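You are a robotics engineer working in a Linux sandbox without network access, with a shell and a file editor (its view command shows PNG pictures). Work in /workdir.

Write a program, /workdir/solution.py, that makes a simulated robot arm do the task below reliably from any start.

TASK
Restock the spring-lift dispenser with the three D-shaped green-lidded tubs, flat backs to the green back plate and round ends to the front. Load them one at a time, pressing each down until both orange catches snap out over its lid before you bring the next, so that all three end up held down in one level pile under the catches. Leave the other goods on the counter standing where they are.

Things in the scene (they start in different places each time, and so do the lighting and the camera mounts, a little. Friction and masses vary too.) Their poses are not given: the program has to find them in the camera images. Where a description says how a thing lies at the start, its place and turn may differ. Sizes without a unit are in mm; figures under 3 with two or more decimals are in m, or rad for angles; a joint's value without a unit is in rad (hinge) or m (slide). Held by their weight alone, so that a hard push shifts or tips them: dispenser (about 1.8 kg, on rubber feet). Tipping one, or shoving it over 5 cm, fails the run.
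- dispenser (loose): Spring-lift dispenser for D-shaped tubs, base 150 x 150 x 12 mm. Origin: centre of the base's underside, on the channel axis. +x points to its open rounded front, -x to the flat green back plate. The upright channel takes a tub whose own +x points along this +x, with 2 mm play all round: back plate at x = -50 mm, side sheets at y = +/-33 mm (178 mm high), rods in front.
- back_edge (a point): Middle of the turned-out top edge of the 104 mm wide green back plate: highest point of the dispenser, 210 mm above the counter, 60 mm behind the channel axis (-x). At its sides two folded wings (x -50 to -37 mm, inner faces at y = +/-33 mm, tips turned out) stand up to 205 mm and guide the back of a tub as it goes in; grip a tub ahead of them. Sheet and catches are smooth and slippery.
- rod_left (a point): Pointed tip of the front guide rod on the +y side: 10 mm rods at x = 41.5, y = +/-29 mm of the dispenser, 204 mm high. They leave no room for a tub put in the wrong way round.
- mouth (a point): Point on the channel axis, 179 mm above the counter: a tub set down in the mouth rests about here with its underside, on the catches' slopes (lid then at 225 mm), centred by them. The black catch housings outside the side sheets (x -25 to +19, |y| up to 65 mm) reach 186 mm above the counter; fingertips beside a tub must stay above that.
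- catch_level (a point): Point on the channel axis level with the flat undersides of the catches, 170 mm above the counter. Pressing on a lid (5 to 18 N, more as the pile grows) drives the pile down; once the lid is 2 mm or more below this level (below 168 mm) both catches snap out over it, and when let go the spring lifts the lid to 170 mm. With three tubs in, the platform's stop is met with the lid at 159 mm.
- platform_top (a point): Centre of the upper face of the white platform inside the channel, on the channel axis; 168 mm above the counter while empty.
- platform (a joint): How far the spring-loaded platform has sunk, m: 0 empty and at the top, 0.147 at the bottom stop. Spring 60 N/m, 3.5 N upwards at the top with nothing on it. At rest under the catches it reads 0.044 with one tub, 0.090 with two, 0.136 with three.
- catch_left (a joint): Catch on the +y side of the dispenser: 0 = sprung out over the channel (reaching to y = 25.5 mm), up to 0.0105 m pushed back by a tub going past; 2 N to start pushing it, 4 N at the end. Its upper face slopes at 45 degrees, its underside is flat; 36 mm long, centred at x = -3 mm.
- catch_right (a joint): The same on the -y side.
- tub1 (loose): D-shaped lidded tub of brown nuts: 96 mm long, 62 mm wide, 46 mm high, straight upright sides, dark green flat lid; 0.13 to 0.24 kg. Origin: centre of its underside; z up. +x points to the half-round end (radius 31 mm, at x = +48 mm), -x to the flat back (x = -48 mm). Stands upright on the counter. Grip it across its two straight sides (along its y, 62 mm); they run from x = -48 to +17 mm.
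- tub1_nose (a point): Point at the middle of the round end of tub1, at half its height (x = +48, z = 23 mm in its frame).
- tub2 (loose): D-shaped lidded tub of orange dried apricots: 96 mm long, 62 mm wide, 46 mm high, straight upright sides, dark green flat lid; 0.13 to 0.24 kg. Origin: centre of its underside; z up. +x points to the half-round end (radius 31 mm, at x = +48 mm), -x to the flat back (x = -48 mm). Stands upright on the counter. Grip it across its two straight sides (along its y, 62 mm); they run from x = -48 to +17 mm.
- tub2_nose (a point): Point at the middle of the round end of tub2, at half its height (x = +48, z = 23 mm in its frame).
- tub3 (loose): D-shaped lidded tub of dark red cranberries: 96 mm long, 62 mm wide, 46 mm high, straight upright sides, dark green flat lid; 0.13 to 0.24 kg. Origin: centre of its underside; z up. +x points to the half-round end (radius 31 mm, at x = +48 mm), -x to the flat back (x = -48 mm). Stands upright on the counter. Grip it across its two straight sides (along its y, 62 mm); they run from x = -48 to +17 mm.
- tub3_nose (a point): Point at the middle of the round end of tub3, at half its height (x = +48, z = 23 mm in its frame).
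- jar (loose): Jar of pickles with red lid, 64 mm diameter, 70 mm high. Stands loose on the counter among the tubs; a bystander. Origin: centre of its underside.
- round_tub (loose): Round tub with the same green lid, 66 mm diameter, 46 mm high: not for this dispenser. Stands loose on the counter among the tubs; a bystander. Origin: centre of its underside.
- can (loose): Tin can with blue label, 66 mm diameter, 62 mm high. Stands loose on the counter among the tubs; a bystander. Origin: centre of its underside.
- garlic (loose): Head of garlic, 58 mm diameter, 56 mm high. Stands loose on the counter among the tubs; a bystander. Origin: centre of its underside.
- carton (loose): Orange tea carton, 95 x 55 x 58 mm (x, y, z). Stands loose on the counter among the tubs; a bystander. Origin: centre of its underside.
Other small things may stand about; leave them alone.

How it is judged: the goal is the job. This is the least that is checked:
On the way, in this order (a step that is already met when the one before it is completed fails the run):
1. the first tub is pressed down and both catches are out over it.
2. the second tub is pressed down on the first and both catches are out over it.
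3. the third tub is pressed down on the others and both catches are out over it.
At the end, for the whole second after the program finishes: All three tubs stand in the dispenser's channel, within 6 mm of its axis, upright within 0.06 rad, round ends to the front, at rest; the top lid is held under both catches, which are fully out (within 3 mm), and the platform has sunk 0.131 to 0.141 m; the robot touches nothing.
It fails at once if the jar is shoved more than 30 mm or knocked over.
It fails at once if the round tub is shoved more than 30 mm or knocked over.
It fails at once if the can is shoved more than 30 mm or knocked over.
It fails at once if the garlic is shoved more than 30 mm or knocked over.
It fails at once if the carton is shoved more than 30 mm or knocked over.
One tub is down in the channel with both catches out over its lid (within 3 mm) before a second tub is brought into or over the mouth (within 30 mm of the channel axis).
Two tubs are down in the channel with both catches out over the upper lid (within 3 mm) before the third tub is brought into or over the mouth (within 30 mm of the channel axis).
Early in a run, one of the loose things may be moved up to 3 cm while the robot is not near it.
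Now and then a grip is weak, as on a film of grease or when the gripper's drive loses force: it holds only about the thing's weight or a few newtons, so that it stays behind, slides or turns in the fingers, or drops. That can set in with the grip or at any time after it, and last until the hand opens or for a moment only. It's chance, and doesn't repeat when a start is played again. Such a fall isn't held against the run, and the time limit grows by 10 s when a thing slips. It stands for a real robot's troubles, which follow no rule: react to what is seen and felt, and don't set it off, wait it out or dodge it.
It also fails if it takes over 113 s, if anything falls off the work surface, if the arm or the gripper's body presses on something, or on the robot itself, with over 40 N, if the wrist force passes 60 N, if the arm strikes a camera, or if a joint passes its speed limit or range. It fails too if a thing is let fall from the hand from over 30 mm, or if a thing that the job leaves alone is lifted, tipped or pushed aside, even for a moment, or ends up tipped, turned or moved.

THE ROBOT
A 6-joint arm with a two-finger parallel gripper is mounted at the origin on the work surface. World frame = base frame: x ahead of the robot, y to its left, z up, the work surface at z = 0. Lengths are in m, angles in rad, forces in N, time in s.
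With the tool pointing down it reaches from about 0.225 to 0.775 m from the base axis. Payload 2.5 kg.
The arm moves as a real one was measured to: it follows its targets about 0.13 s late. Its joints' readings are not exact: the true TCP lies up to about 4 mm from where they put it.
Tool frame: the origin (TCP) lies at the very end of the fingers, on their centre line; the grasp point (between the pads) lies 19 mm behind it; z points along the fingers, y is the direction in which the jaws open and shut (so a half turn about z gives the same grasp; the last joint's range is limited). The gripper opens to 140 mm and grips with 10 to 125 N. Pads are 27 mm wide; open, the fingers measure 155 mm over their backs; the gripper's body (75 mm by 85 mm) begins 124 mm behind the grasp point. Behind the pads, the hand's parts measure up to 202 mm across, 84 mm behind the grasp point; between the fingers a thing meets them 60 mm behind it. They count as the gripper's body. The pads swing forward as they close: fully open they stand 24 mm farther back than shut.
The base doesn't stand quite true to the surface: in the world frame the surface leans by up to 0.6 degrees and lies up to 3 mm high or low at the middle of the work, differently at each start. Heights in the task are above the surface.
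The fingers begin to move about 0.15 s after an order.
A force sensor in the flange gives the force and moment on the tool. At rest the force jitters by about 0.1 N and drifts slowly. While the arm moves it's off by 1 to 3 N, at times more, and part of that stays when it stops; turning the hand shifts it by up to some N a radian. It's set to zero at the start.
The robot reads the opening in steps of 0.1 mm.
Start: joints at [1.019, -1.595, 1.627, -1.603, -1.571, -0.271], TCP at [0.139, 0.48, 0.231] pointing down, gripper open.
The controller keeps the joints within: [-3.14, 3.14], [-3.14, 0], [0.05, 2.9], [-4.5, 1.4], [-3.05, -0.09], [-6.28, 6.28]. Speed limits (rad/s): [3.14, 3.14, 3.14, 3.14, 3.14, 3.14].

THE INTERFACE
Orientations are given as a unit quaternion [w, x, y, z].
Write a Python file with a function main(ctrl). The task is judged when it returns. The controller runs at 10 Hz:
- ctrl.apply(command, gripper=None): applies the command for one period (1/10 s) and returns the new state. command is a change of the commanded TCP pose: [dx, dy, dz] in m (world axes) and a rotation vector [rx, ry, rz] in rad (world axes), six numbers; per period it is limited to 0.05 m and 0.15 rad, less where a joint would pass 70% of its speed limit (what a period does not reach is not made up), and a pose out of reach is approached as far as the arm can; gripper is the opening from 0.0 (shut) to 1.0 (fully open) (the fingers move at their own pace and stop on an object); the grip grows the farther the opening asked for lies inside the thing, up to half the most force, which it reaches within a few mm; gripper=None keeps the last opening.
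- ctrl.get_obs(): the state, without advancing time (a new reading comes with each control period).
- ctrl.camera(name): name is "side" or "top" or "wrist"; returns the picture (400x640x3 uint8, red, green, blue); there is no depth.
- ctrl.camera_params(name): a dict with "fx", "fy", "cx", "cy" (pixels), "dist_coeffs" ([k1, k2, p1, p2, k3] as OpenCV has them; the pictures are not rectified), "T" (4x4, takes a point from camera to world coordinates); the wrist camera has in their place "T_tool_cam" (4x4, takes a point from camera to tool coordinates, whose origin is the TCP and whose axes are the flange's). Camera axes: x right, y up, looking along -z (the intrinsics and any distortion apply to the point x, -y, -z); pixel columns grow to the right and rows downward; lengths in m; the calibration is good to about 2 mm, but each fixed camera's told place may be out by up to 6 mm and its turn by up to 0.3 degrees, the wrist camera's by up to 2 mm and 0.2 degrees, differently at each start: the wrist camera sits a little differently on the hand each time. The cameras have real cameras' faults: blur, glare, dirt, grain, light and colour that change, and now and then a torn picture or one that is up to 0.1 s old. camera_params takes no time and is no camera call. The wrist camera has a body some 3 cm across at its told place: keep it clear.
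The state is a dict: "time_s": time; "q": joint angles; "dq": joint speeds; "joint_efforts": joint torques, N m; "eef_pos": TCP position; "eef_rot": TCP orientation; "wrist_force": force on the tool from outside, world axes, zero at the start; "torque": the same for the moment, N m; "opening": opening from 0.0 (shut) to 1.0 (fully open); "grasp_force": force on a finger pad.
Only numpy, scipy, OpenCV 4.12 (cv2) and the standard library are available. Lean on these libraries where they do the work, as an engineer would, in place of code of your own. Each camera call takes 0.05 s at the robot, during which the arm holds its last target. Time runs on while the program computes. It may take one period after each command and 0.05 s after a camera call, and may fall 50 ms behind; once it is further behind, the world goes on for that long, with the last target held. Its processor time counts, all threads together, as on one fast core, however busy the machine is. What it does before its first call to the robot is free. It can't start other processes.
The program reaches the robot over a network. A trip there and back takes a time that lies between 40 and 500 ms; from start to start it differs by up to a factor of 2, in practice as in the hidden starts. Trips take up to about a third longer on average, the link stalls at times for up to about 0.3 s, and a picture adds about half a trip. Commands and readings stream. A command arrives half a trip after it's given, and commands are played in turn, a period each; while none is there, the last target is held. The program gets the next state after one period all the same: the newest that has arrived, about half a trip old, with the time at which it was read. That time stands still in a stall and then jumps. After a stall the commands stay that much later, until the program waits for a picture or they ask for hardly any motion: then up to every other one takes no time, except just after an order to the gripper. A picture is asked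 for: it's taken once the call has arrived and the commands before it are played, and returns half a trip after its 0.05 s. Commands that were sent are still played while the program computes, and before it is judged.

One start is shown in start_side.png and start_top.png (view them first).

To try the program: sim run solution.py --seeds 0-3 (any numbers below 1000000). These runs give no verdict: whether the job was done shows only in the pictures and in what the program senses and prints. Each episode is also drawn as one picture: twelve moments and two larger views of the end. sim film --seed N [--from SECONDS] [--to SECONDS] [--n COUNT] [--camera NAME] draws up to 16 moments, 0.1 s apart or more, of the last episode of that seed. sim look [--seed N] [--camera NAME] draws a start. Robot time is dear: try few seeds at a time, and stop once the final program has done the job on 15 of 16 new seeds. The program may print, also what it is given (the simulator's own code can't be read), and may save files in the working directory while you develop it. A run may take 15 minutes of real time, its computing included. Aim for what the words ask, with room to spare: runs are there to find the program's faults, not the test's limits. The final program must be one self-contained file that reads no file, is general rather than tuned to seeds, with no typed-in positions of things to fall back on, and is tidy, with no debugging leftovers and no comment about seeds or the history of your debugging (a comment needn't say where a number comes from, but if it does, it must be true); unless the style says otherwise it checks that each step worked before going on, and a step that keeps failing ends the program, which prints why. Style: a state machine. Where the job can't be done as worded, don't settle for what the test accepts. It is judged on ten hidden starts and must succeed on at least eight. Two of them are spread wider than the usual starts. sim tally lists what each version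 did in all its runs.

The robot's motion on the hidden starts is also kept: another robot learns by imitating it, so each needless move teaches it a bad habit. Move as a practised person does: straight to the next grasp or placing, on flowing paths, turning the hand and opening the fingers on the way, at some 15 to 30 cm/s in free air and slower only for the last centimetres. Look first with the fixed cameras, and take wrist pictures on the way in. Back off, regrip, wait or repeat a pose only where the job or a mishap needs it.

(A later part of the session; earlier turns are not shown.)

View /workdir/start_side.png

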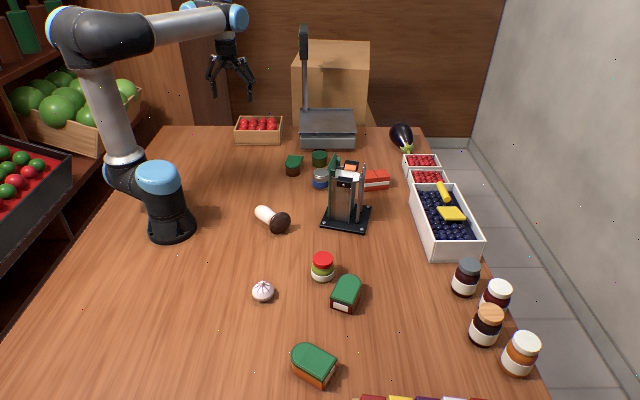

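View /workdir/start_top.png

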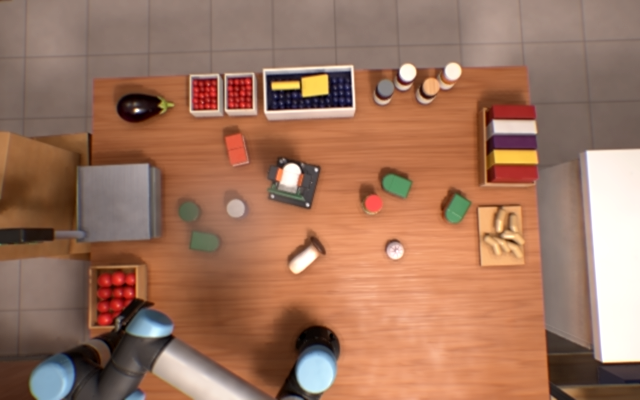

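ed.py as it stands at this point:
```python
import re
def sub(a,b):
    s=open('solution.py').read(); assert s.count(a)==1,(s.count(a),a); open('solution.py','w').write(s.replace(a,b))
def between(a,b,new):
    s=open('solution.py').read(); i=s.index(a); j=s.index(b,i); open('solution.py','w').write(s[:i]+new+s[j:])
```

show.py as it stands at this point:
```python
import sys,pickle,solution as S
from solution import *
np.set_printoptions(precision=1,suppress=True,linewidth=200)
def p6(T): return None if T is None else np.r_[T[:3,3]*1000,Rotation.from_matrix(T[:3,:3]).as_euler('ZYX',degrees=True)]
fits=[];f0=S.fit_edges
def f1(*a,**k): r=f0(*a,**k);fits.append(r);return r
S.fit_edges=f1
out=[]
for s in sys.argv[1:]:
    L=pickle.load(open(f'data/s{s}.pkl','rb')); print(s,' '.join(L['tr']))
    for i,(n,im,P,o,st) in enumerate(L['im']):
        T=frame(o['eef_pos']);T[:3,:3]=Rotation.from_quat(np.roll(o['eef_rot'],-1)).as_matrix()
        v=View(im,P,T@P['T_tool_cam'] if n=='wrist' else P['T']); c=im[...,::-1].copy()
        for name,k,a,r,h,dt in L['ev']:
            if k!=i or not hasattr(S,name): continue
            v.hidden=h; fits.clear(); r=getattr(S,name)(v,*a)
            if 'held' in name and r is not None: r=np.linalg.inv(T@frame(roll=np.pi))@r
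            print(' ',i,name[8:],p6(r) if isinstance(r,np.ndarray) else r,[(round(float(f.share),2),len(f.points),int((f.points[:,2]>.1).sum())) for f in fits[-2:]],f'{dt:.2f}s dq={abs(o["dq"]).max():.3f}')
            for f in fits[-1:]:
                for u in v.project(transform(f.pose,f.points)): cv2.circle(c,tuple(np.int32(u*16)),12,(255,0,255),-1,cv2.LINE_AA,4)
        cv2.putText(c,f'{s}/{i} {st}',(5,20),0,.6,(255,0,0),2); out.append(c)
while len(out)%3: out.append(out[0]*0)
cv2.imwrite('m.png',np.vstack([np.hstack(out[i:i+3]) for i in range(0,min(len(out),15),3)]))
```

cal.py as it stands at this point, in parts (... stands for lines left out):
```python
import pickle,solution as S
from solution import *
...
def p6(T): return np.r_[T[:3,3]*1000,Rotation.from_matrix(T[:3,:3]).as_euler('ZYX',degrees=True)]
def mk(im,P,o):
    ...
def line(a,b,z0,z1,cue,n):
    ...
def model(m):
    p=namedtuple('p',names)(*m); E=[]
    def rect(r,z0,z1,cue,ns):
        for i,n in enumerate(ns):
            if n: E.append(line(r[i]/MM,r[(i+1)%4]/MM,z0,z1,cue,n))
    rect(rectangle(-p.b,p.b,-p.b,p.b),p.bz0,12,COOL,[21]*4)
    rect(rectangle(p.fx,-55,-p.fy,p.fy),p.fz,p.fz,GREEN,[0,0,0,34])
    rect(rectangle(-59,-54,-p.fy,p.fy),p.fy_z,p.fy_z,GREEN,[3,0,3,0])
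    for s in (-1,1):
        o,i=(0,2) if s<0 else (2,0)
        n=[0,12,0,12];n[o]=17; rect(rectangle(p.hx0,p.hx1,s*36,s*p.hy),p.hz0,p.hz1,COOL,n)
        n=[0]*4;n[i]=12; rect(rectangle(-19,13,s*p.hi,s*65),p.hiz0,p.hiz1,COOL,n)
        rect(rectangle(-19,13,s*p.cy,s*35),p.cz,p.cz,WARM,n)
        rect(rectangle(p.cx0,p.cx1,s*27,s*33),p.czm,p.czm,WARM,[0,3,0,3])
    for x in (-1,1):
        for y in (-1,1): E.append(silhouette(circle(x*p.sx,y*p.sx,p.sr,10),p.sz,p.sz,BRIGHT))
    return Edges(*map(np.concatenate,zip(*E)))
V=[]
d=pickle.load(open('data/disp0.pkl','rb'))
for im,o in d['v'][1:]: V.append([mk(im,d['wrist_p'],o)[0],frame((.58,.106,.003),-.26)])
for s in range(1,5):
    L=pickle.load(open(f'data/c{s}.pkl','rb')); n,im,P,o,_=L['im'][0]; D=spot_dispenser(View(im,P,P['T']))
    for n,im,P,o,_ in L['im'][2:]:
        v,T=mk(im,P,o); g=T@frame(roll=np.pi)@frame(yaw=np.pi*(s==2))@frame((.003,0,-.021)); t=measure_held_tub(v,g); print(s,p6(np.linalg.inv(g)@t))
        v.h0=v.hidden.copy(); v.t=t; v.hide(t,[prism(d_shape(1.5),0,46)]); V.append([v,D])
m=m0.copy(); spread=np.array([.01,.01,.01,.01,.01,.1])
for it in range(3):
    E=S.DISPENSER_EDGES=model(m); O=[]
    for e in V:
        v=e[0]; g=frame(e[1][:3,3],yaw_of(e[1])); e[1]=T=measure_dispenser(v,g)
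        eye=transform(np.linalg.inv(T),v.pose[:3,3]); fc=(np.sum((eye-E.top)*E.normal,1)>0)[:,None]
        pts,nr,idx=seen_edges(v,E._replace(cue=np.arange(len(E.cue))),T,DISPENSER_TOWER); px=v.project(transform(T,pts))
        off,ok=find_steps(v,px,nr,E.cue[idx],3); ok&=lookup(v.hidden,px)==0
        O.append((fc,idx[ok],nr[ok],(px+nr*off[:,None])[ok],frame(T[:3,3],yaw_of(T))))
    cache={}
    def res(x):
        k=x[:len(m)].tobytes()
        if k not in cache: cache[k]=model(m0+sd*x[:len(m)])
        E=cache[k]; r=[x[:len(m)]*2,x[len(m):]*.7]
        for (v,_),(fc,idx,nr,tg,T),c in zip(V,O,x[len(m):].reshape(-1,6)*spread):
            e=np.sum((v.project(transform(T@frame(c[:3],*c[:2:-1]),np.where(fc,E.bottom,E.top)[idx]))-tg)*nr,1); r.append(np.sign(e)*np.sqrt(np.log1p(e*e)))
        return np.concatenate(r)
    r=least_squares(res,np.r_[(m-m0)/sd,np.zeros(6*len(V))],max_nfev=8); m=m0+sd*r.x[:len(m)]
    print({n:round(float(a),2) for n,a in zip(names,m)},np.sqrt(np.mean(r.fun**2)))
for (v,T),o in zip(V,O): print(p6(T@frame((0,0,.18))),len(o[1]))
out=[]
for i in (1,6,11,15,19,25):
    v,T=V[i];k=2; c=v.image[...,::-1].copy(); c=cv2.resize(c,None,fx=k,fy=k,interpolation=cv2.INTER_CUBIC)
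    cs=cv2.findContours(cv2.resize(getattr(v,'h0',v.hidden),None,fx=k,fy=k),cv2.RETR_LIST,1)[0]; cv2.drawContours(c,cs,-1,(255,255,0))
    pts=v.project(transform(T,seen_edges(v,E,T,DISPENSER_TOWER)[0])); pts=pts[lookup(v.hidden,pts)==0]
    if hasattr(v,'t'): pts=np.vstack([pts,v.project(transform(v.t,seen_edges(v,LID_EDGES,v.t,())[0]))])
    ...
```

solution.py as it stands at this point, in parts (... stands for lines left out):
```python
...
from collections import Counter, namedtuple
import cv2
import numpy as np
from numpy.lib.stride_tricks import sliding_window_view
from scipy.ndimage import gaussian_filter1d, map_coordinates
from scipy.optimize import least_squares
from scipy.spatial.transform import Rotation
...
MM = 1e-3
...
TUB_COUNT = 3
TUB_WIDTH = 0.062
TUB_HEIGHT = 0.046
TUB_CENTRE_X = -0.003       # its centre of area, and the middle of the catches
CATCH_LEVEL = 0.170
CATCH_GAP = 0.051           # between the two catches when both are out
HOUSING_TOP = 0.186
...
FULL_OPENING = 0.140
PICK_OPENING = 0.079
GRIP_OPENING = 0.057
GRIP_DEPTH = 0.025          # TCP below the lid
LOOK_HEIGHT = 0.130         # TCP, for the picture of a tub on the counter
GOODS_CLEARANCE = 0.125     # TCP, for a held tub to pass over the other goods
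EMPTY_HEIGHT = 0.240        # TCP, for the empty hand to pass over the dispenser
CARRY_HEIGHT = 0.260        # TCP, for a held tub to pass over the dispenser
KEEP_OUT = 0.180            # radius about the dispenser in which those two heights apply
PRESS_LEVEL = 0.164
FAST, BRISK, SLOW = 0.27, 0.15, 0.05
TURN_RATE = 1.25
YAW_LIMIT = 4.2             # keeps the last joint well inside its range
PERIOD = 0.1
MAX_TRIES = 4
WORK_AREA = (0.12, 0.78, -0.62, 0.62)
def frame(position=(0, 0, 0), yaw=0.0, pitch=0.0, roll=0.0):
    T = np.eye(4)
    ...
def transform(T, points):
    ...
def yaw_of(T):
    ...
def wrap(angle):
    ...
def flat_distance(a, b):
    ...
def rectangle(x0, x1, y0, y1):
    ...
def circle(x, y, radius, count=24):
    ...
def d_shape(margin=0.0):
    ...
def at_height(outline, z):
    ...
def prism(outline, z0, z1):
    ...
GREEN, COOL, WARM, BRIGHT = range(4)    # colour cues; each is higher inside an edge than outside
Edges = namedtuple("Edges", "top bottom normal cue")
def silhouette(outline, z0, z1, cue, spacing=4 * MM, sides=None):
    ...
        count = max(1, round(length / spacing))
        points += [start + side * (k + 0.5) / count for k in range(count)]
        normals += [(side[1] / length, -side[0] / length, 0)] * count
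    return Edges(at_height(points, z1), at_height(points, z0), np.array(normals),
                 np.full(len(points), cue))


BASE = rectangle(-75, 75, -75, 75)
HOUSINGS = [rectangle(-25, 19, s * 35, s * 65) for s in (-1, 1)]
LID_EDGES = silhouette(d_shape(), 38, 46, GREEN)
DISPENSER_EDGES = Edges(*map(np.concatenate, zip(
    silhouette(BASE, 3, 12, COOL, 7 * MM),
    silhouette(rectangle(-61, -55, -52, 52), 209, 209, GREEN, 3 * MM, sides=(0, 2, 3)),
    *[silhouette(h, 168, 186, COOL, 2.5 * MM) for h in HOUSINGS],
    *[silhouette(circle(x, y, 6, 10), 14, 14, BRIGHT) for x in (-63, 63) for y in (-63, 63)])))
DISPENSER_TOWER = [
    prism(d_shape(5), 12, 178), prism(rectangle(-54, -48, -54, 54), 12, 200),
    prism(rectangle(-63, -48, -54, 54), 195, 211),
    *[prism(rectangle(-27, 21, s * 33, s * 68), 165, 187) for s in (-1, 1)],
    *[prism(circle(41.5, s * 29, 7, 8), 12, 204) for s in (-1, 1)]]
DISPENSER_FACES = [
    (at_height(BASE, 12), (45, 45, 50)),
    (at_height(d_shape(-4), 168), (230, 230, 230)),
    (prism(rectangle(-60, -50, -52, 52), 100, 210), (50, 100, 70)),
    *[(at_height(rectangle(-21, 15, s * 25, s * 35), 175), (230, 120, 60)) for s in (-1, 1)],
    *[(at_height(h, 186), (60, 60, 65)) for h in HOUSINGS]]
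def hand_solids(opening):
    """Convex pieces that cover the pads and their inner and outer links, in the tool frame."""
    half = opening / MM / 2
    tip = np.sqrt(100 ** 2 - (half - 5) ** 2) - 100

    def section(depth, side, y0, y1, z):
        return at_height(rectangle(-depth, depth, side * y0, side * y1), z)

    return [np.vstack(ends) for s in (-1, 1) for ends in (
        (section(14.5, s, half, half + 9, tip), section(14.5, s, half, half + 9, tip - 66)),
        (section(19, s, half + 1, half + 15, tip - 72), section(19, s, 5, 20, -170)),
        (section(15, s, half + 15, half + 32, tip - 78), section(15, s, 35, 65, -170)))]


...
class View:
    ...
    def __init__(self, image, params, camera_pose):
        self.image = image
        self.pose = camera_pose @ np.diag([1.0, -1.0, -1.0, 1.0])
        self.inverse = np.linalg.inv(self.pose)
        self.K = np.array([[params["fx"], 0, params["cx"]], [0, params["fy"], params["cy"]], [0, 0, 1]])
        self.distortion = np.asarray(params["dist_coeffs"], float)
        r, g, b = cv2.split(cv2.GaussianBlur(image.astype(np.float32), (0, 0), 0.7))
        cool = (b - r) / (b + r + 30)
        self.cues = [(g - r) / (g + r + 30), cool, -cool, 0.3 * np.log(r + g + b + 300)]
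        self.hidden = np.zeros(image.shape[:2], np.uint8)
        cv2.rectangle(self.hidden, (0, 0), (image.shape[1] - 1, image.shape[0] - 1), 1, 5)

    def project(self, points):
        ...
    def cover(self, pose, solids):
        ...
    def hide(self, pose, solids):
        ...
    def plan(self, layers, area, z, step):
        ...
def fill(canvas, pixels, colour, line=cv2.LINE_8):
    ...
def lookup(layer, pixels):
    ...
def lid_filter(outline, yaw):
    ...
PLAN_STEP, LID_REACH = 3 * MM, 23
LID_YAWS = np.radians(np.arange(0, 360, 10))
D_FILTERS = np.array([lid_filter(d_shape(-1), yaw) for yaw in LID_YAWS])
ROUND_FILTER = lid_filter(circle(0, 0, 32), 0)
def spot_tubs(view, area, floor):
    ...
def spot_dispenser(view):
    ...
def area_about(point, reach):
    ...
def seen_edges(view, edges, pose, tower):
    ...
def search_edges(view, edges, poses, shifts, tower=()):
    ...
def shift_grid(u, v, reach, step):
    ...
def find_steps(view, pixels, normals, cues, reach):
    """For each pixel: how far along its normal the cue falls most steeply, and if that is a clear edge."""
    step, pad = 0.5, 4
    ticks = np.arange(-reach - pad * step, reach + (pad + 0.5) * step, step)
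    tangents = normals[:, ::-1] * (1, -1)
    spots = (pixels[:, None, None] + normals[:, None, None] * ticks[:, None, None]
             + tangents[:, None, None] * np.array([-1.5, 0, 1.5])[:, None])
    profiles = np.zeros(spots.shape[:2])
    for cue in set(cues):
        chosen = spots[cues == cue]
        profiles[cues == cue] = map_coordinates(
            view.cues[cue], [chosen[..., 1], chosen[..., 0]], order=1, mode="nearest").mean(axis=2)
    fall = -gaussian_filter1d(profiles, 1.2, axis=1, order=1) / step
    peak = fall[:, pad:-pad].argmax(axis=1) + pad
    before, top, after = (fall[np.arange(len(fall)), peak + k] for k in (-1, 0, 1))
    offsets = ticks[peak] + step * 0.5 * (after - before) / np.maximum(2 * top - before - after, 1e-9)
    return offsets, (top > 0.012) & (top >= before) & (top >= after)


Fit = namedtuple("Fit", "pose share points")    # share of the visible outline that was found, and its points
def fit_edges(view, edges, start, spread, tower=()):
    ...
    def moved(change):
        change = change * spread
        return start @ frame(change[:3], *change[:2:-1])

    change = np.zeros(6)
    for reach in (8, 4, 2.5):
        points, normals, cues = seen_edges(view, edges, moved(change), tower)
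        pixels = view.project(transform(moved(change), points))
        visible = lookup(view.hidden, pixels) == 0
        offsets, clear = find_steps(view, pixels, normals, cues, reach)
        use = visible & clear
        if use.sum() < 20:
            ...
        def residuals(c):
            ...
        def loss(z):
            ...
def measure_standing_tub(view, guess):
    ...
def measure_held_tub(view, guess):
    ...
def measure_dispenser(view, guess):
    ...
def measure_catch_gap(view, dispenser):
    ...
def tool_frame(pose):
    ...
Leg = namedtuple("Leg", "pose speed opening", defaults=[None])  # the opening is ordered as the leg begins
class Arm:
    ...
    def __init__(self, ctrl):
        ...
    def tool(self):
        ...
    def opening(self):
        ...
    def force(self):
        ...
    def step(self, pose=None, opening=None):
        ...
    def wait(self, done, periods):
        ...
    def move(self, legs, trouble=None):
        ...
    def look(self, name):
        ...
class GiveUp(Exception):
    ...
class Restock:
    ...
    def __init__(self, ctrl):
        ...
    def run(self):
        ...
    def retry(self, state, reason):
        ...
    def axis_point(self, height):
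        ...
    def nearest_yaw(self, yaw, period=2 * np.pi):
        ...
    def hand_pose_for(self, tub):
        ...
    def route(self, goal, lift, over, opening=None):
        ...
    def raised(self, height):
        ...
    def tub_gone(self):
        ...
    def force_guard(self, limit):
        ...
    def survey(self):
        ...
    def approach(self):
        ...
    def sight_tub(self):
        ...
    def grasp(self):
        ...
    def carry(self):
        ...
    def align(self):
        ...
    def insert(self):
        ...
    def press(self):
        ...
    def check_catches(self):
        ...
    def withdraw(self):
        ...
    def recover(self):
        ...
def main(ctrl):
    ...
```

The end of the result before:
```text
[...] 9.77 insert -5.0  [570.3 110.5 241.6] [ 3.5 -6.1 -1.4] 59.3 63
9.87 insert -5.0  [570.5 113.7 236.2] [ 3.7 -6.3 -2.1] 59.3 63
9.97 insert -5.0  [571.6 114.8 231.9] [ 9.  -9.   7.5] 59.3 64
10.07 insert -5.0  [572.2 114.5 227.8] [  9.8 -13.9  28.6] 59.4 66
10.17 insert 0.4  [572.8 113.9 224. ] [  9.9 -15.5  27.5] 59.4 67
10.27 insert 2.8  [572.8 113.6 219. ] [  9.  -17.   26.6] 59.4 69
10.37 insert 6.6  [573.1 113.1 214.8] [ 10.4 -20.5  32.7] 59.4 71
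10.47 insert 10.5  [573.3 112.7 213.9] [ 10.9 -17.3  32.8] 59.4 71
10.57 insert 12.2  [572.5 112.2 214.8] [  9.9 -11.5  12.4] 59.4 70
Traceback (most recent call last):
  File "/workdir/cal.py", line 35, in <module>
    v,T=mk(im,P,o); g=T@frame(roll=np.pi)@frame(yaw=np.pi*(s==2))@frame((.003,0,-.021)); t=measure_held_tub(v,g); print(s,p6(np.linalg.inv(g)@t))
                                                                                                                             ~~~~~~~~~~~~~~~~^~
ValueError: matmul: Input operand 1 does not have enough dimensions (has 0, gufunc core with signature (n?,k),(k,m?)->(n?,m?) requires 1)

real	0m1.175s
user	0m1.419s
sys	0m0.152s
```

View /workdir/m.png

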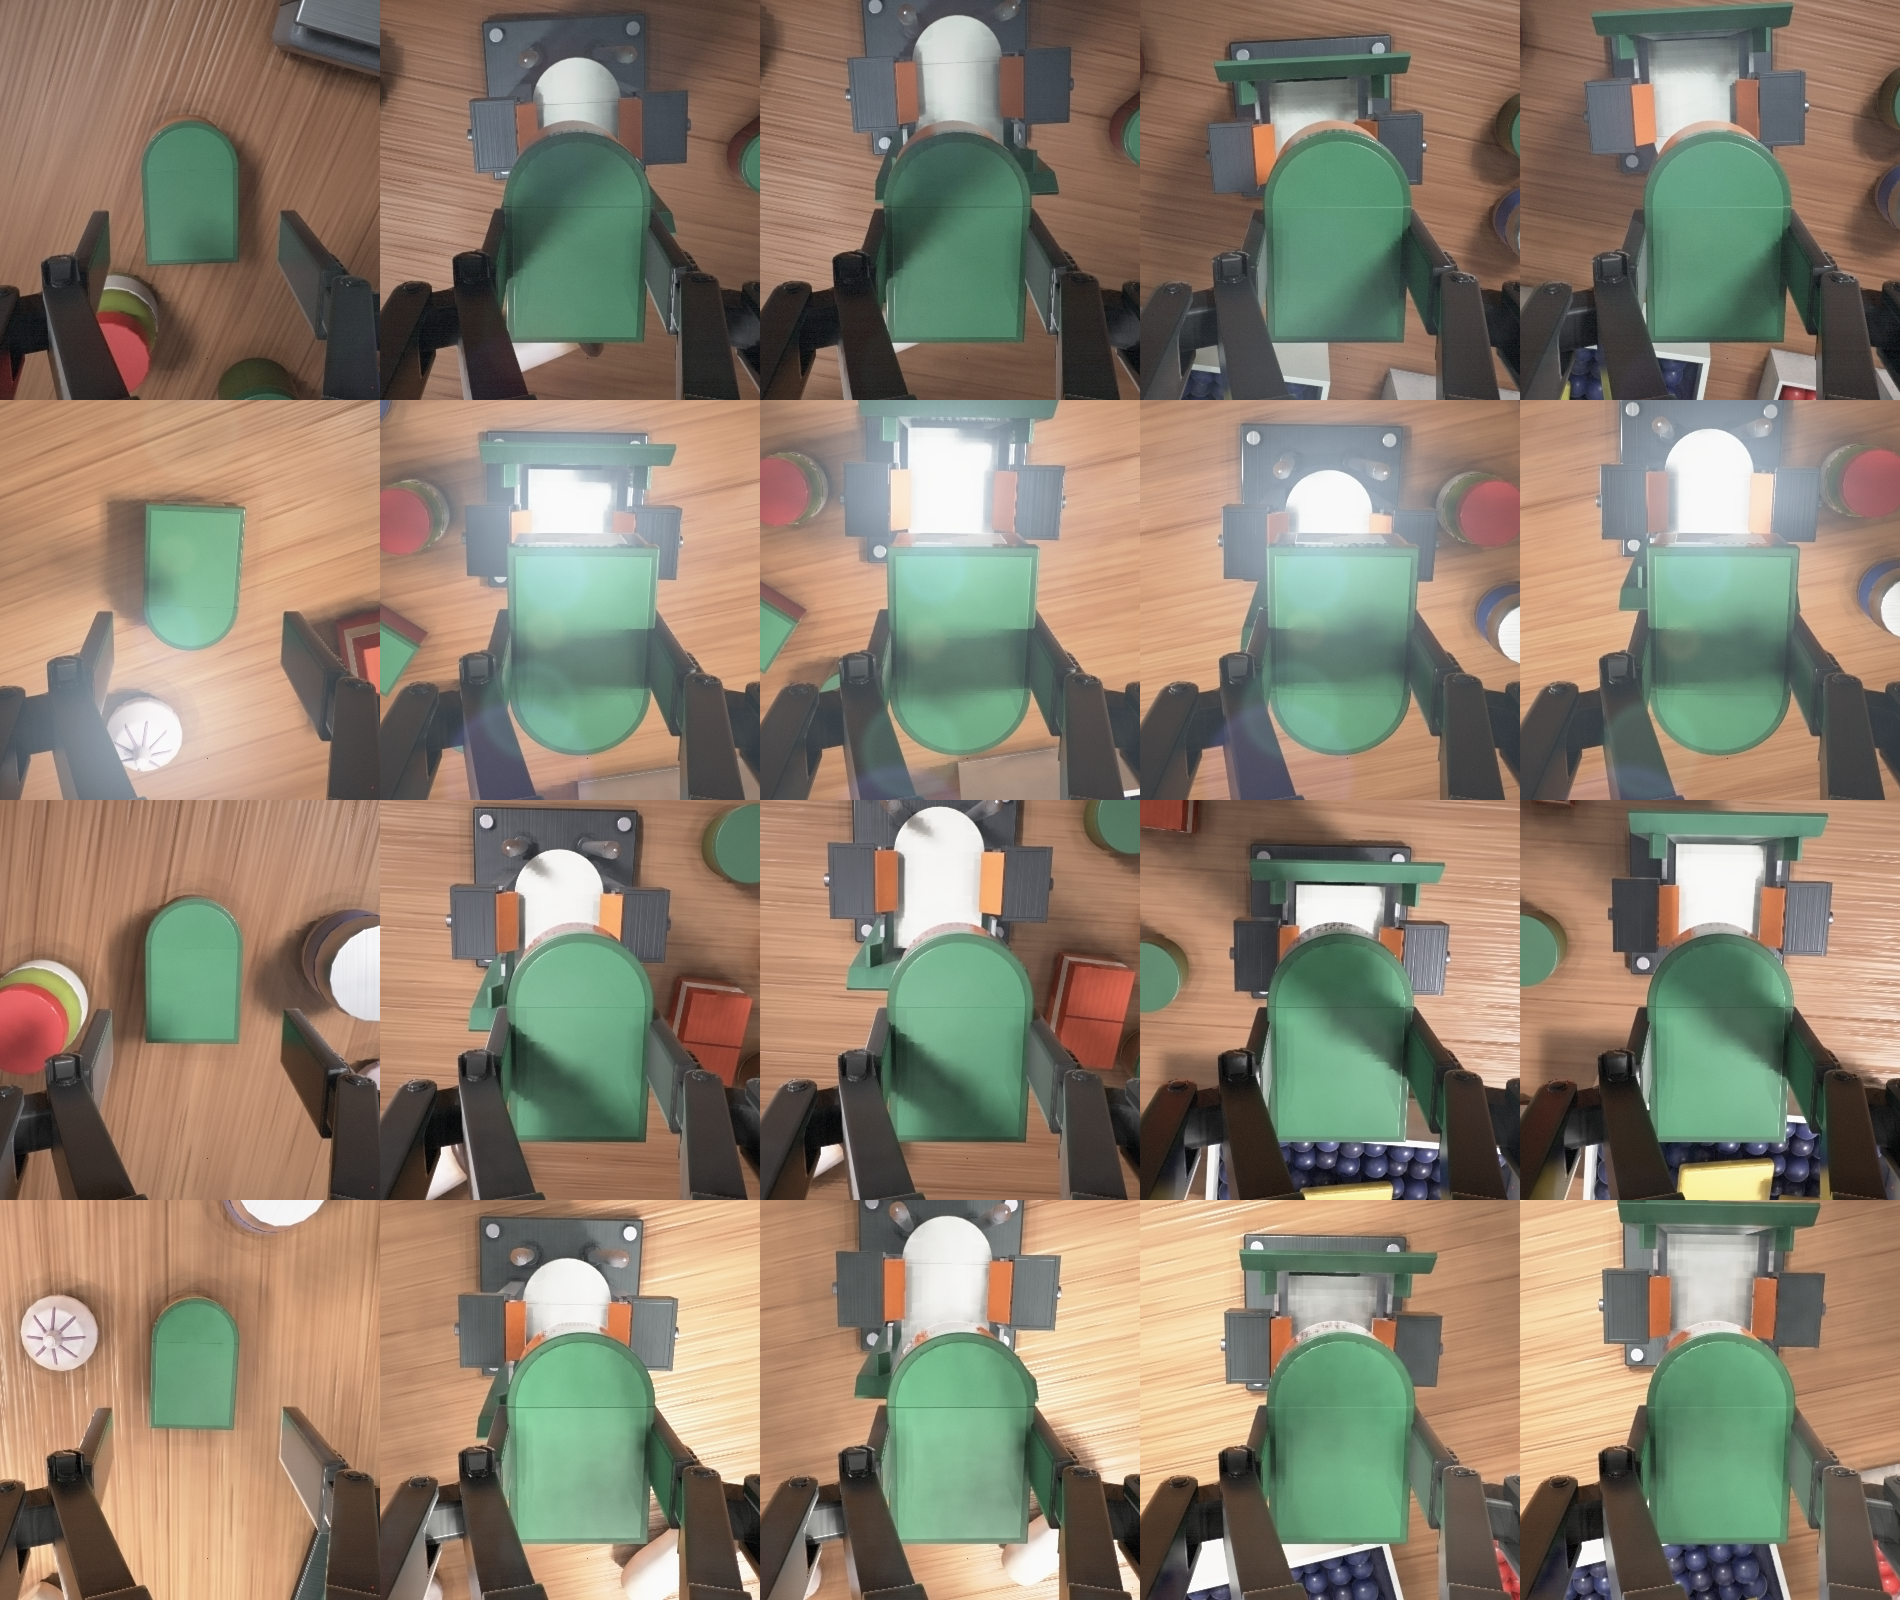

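```bash
cd /workdir; cat > lid.py <<'E'
exec(open('cal.py').read().split('par=dict')[0])
out=[]
for s,j in ((1,2),(1,4),(2,2),(2,4),(3,2),(0,2)):
    L=pickle.load(open(f'data/s{s}.pkl','rb')); n,im,P,o,_=L['im'][j]
    v,T=mk(im,P,o); g=T@frame(roll=np.pi)@frame(yaw=np.pi*(s==2))@frame((.003,0,-.021))
    f=fit_edges(v,LID_EDGES,g,np.array([.01,.003,.01,.004,.004,.01])); print(s,p6(np.linalg.inv(g)@f.pose),f.share)
    k=2.6; c=cv2.resize(im[...,::-1],None,fx=k,fy=k,interpolation=cv2.INTER_CUBIC)
    cs=cv2.findContours(cv2.resize(v.hidden,None,fx=k,fy=k),cv2.RETR_LIST,1)[0]; cv2.drawContours(c,cs,-1,(255,255,0))
    pts,nr,cu=seen_edges(v,LID_EDGES,f.pose,()); px=v.project(transform(f.pose,pts)); off,ok=find_steps(v,px,nr,cu,5)
    for U,col in ((px,(255,0,255)),((px+nr*off[:,None])[ok],(0,255,255))):
        for u in U: cv2.circle(c,tuple(np.int32(((u+.5)*k-.5)*16)),18,col,-1,cv2.LINE_AA,4)
    out.append(c[280:1000,600:1220])
cv2.imwrite('m.png',np.vstack([np.hstack(out[:3]),np.hstack(out[3:])]))
E
python3 lid.py
```

View /workdir/m.png

```text
1 [-0.33  2.22 -0.32  0.17 -0.05 -0.03] 0.8666666666666667
1 [-0.29  2.18 -0.7   0.02 -0.01  0.03] 0.9333333333333333
2 [ 1.04 -0.27 -0.48  0.02  0.02  0.02] 0.782608695652174
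2 [ 1.23 -0.08 -0.76 -0.36  0.01  0.01] 0.5652173913043478
3 [-0.86  0.44 -2.46 -0.53 -0.05  0.05] 0.9069767441860465
0 [-0.7   0.05 -1.78 -0.01 -0.07  0.03] 0.9090909090909091
```

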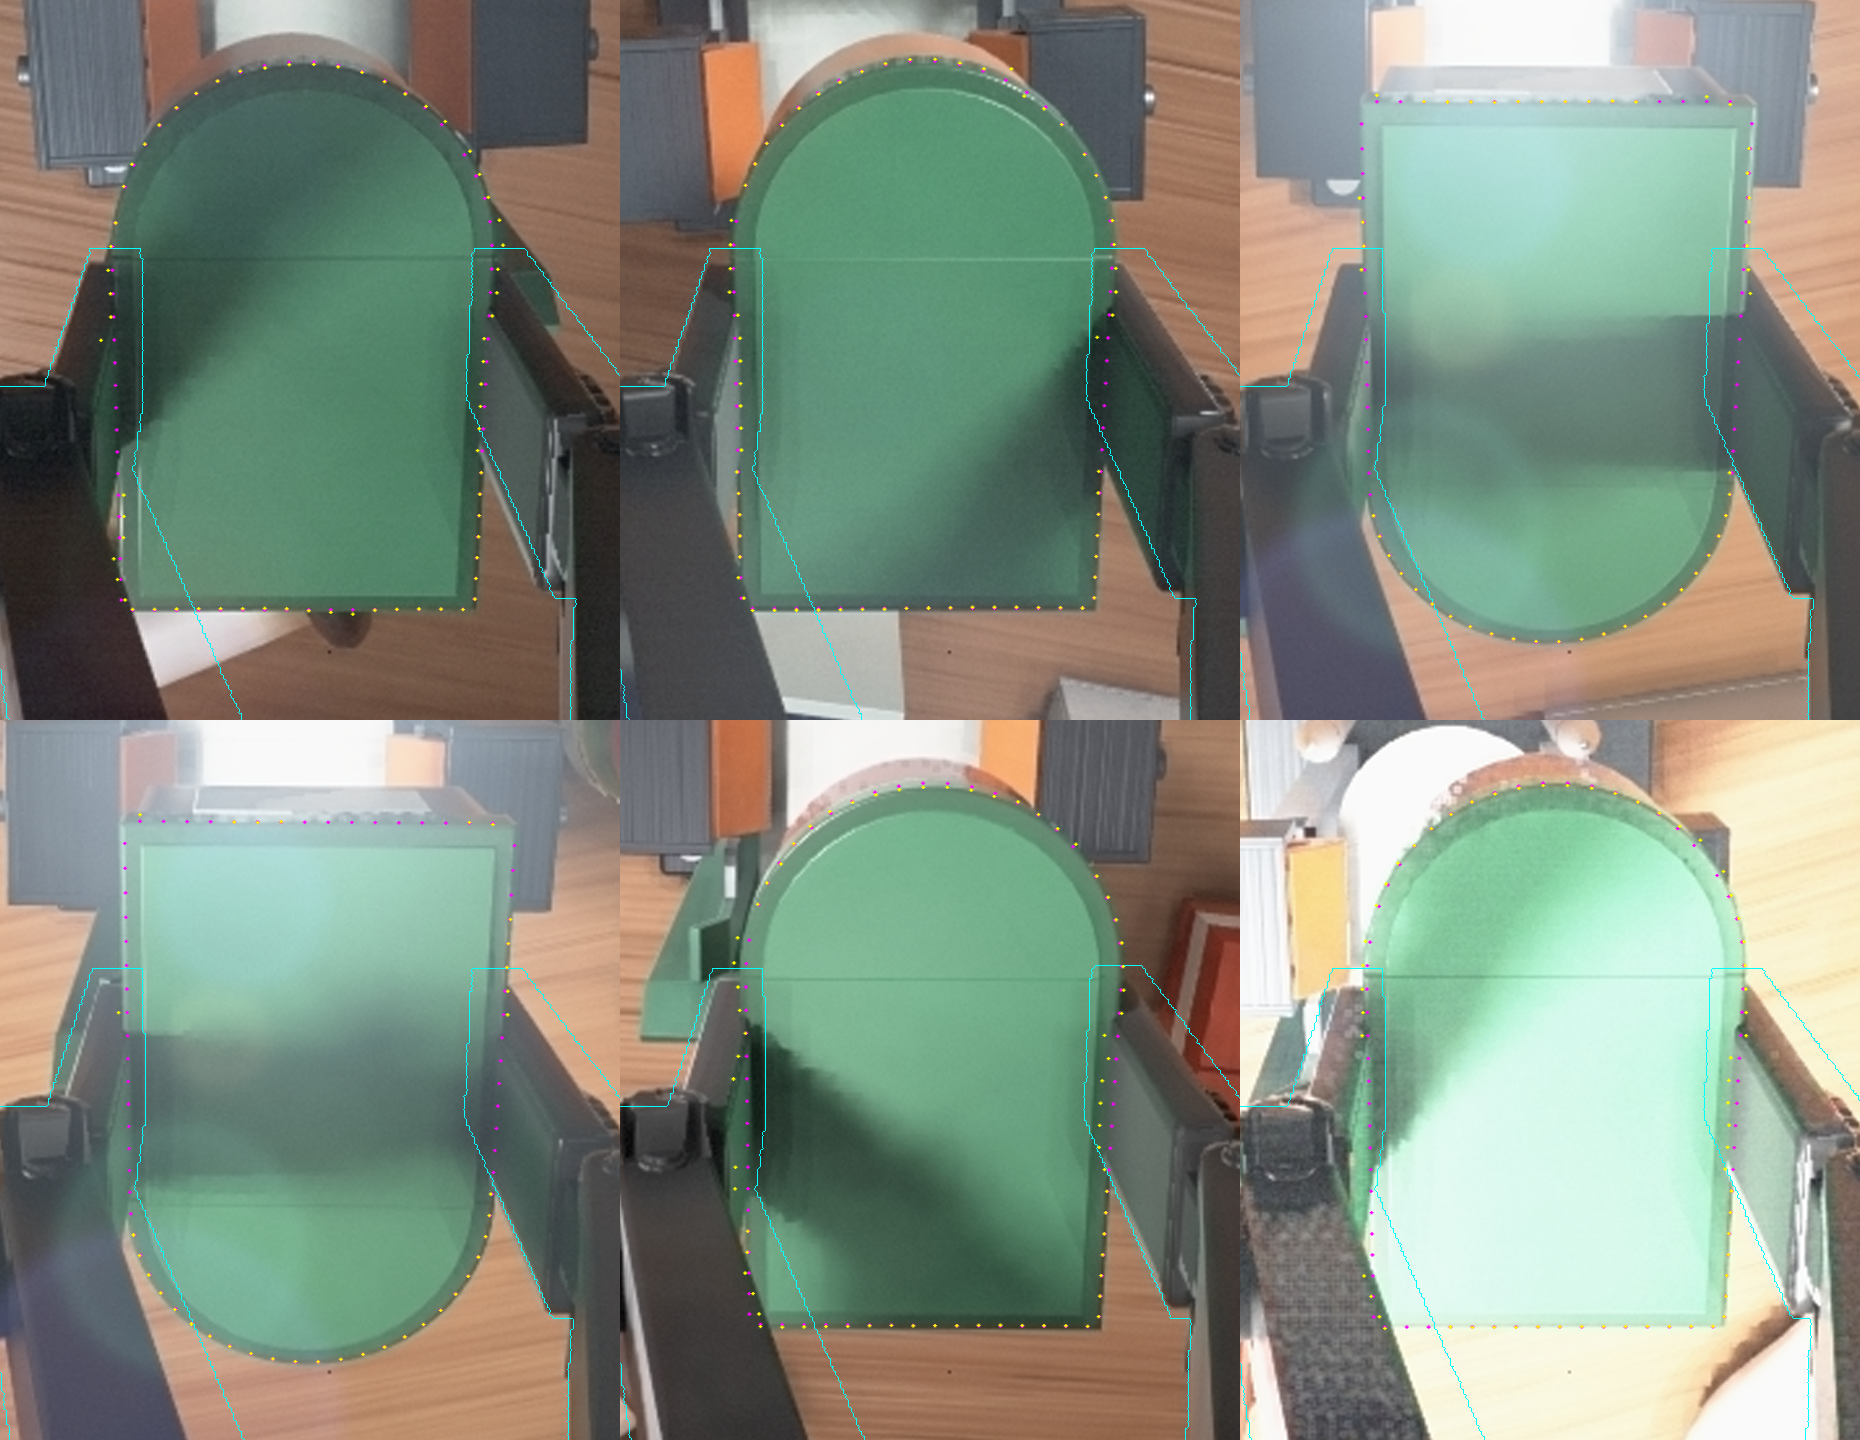

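```bash
cd /workdir; python3 - <<'E'
from ed import *
sub('''(section(14.5, s, half, half + 9, tip), section(14.5, s, half, half + 9, tip - 66)),
        (section(19, s, half + 1, half + 15, tip - 72), section(19, s, 5, 20, -170)),''','''(section(14.5, s, half + 4, half + 10, tip), section(14.5, s, half + 1, half + 10, tip - 66)),
        (section(19, s, half + 4, half + 15, tip - 72), section(19, s, 12, 22, -170)),''')
sub('''BASE = rect''','''def joined(*parts):
    return Edges(*map(np.concatenate, zip(*parts)))


BASE = rect''')
sub('LID_EDGES = silhouette(d_shape(), 38, 46, GREEN)','LID_EDGES = joined(silhouette(d_shape(), 40, 45.5, GREEN), silhouette(d_shape(-3), 46, 46, BRIGHT))')
sub('0.3 * np.log','0.5 * np.log')
sub('top > 0.012','top > 0.006')
sub('use = visible & clear\n','use = visible & clear & ((cues != BRIGHT) | (reach < 5))    # bright edges are fine detail\n')
E
cat > lid2.py <<'E'
exec(open('cal.py').read().split('par=dict')[0])
W=[]
for s,js in ((1,range(2,6)),(2,range(2,6)),(3,range(2,6)),(4,range(2,6)),(0,[2])):
    L=pickle.load(open(f'data/s{s}.pkl','rb'))
    for j in js:
        n,im,P,o,_=L['im'][j]; v,T=mk(im,P,o); W.append((v,T@frame(roll=np.pi)@frame(yaw=np.pi*(s==2))@frame((.003,0,-.021))))
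for ins in (2.7,3,3.3,3.6):
  for z0 in (38,41):
    E=joined(silhouette(d_shape(), z0, 45.5, GREEN), silhouette(d_shape(-ins), 46, 46, BRIGHT))
    A=[]
    for v,g in W:
        f=fit_edges(v,E,g,np.array([.01,.003,.01,.004,.1,.01])); pts,nr,cu=seen_edges(v,E,f.pose,()); px=v.project(transform(f.pose,pts)); off,ok=find_steps(v,px,nr,cu,3)
        A.append(np.r_[p6(np.linalg.inv(g)@f.pose),f.share,np.median(off[ok&(cu==0)]),np.median(off[ok&(cu==3)])])
    print(ins,z0,np.mean(A,0),np.std(A,0)[:6])
E
python3 lid2.py; time python3 cal.py
```

```text
2.7 38 [-2.27  0.62 -3.04 -0.13  1.63  0.03  0.8   0.5  -0.23] [2.29 0.72 1.56 0.18 1.38 0.05]
2.7 41 [-2.45  0.6  -3.08 -0.14  1.75  0.03  0.77  0.79 -0.25] [2.27 0.73 1.73 0.17 1.47 0.04]
3 38 [-1.47  0.69 -1.4  -0.11  1.05  0.03  0.84  0.16 -0.05] [1.34 0.79 1.4  0.14 0.79 0.05]
3 41 [-1.47  0.69 -1.21 -0.11  1.08  0.03  0.83  0.36 -0.15] [1.13 0.81 1.51 0.13 0.73 0.04]
3.3 38 [-0.76  0.75  0.2  -0.11  0.58  0.01  0.84 -0.23  0.11] [0.63 0.84 1.22 0.16 0.58 0.04]
3.3 41 [-0.72  0.76  0.52 -0.08  0.57  0.02  0.86 -0.07  0.02] [0.42 0.87 1.31 0.09 0.48 0.04]
3.6 38 [-0.39  0.79  1.98 -0.09  0.43  0.01  0.81 -0.64  0.23] [0.85 0.93 1.36 0.07 0.64 0.03]
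3.6 41 [-0.23  0.81  2.15 -0.06  0.31  0.01  0.86 -0.49  0.2 ] [0.97 0.95 1.3  0.08 0.73 0.03]
1 [-1.57  2.12 -1.35  0.01  1.    0.  ]
1 [-1.8   2.11 -1.57  0.03  1.22  0.02]
1 [-1.61  1.88 -1.59 -0.15  1.38  0.09]
1 [-1.35  1.9  -1.4  -0.23  1.17  0.11]
2 [ 0.41 -0.18  0.96 -0.14 -0.03 -0.  ]
2 [ 0.46 -0.15  0.93 -0.15 -0.01  0.01]
2 [ 0.63 -0.34  0.74 -0.38 -0.21  0.07]
2 [ 0.56 -0.35  0.79 -0.3  -0.07  0.06]
3 [-2.5   0.74 -3.61 -0.16  1.35 -0.03]
3 [-2.46  0.73 -3.59 -0.13  1.28 -0.04]
3 [-2.49  0.37 -3.2   0.01  1.18 -0.07]
3 [-3.88  0.59 -2.77 -0.23  2.7   0.05]
4 [-2.34  0.35 -1.19 -0.11  1.77  0.03]
4 [-2.3   0.4  -1.26 -0.02  1.69  0.09]
4 [-1.93  0.65 -0.73  0.11  1.85  0.  ]
4 [-2.08  0.69 -0.56  0.09  2.04  0.05]
Traceback (most recent call last):
ValueError: not enough values to unpack (expected 2, got 0)

During handling of the above exception, another exception occurred:

Traceback (most recent call last):
  File "/workdir/cal.py", line 42, in <module>
    eye=transform(np.linalg.inv(T),v.pose[:3,3]); fc=(np.sum((eye-E.top)*E.normal,1)>0)[:,None]
                  ~~~~~~~~~~~~~^^^
numpy.linalg.LinAlgError: 0-dimensional array given. Array must be at least two-dimensional

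real	0m4.628s
user	0m4.662s
sys	0m0.555s
```

```bash
cd /workdir; python3 - <<'E'
from ed import *
sub('silhouette(d_shape(), 40, 45.5, GREEN), silhouette(d_shape(-3), 46','silhouette(d_shape(), 41, 45.5, GREEN), silhouette(d_shape(-3.3), 46')
s=open('cal.py').read()
s=s.replace("e[1]=T=measure_dispenser(v,g)","measure_dispenser(v,g); e[1]=T=fits[-1].pose; v.share=fits[-1].share").replace("V=[]\n","V=[];fits=[];f0=S.fit_edges\ndef f1(*a,**k): r=f0(*a,**k);fits.append(r);return r\nS.fit_edges=f1\n").replace("len(o[1]))","len(o[1]),round(v.share,2))")
open('cal.py','w').write(s)
E
time python3 cal.py | tail -30
```

View /workdir/m.png

```text
{'b': 74.42, 'bz0': 1.52, 'sx': 62.32, 'sr': 6.4, 'sz': 15.31, 'fx': -62.0, 'fz': 209.43, 'fy': 52.18, 'fy_z': 208.36, 'hx0': -24.7, 'hx1': 18.71, 'hy': 65.03, 'hz0': 177.64, 'hz1': 185.96, 'cx0': -21.43, 'cx1': 15.37, 'cy': 25.92, 'cz': 170.55, 'czm': 177.97, 'hi': 37.09, 'hiz0': 183.39, 'hiz1': 186.0} 0.5305281702927239
{'b': 74.4, 'bz0': 1.73, 'sx': 62.29, 'sr': 6.39, 'sz': 15.31, 'fx': -62.1, 'fz': 209.5, 'fy': 52.12, 'fy_z': 208.29, 'hx0': -24.69, 'hx1': 18.69, 'hy': 65.05, 'hz0': 181.46, 'hz1': 185.84, 'cx0': -21.49, 'cx1': 15.47, 'cy': 25.9, 'cz': 170.76, 'czm': 178.82, 'hi': 38.59, 'hiz0': 184.14, 'hiz1': 186.0} 0.5296243348345113
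{'b': 74.41, 'bz0': 1.76, 'sx': 62.28, 'sr': 6.4, 'sz': 15.36, 'fx': -62.12, 'fz': 209.63, 'fy': 52.09, 'fy_z': 208.57, 'hx0': -24.75, 'hx1': 18.69, 'hy': 65.05, 'hz0': 182.44, 'hz1': 185.85, 'cx0': -21.5, 'cx1': 15.47, 'cy': 25.89, 'cz': 170.97, 'czm': 179.09, 'hi': 38.93, 'hiz0': 184.28, 'hiz1': 185.4} 0.5539221746028479
[578.64 103.69 183.29 -15.21  -0.08   0.78] 244 0.85
[578.99 104.49 186.08 -15.04  -0.2    0.48] 211 0.84
[579.54 104.6  185.53 -15.09  -0.12   0.44] 200 0.89
[578.64 104.7  187.64 -14.98  -0.3    0.33] 199 0.79
[578.19 104.52 186.35 -15.16  -0.25   0.56] 211 0.81
[580.36 101.67 185.84 -15.12   0.03   0.41] 190 0.88
[582.43 103.07 186.72 -15.14  -0.3    0.27] 215 0.78
[583.82 102.78 184.85 -15.18  -0.01   0.31] 176 0.78
[580.38 101.69 185.93 -15.14   0.05   0.4 ] 184 0.86
[578.94 104.57 186.5  -15.18  -0.21   0.5 ] 166 0.79
[582.   105.97 185.77 -14.96  -0.21   0.48] 218 0.77
[553.99  52.47 181.    14.71   0.11   0.27] 167 0.91
[554.17  52.59 181.08  14.85   0.33   0.24] 162 0.88
[557.73  48.34 181.24  14.82  -0.05   0.26] 171 0.88
[557.94  48.4  181.05  14.84   0.15   0.07] 174 0.88
[ 501.41 -130.56  179.85  -12.78   -0.17    0.57] 152 0.9
[ 501.28 -130.53  179.99  -12.83   -0.22    0.52] 135 0.88
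[ 497.76 -129.29  181.08  -12.95   -0.21    0.49] 140 0.83
[ 497.68 -129.17  181.12  -12.86   -0.15    0.48] 152 0.88
[604.9  -72.77 180.96   2.89  -0.63   0.24] 178 0.91
[604.92 -72.79 180.95   2.8   -0.65   0.16] 155 0.84
[606.81 -74.18 178.95   2.86  -0.94  -0.01] 161 0.82
[606.64 -74.46 179.67   2.98  -0.66   0.06] 178 0.89
[590.49  94.72 180.05 -12.91   0.13   0.03] 166 0.87
[590.81  94.69 180.3  -13.09   0.24   0.15] 159 0.87
[591.81  92.32 179.64 -13.28   0.14   0.06] 170 0.9
[591.64  92.31 179.85 -13.21   0.12   0.04] 152 0.88

real	0m20.030s
user	0m33.483s
sys	0m0.648s
```

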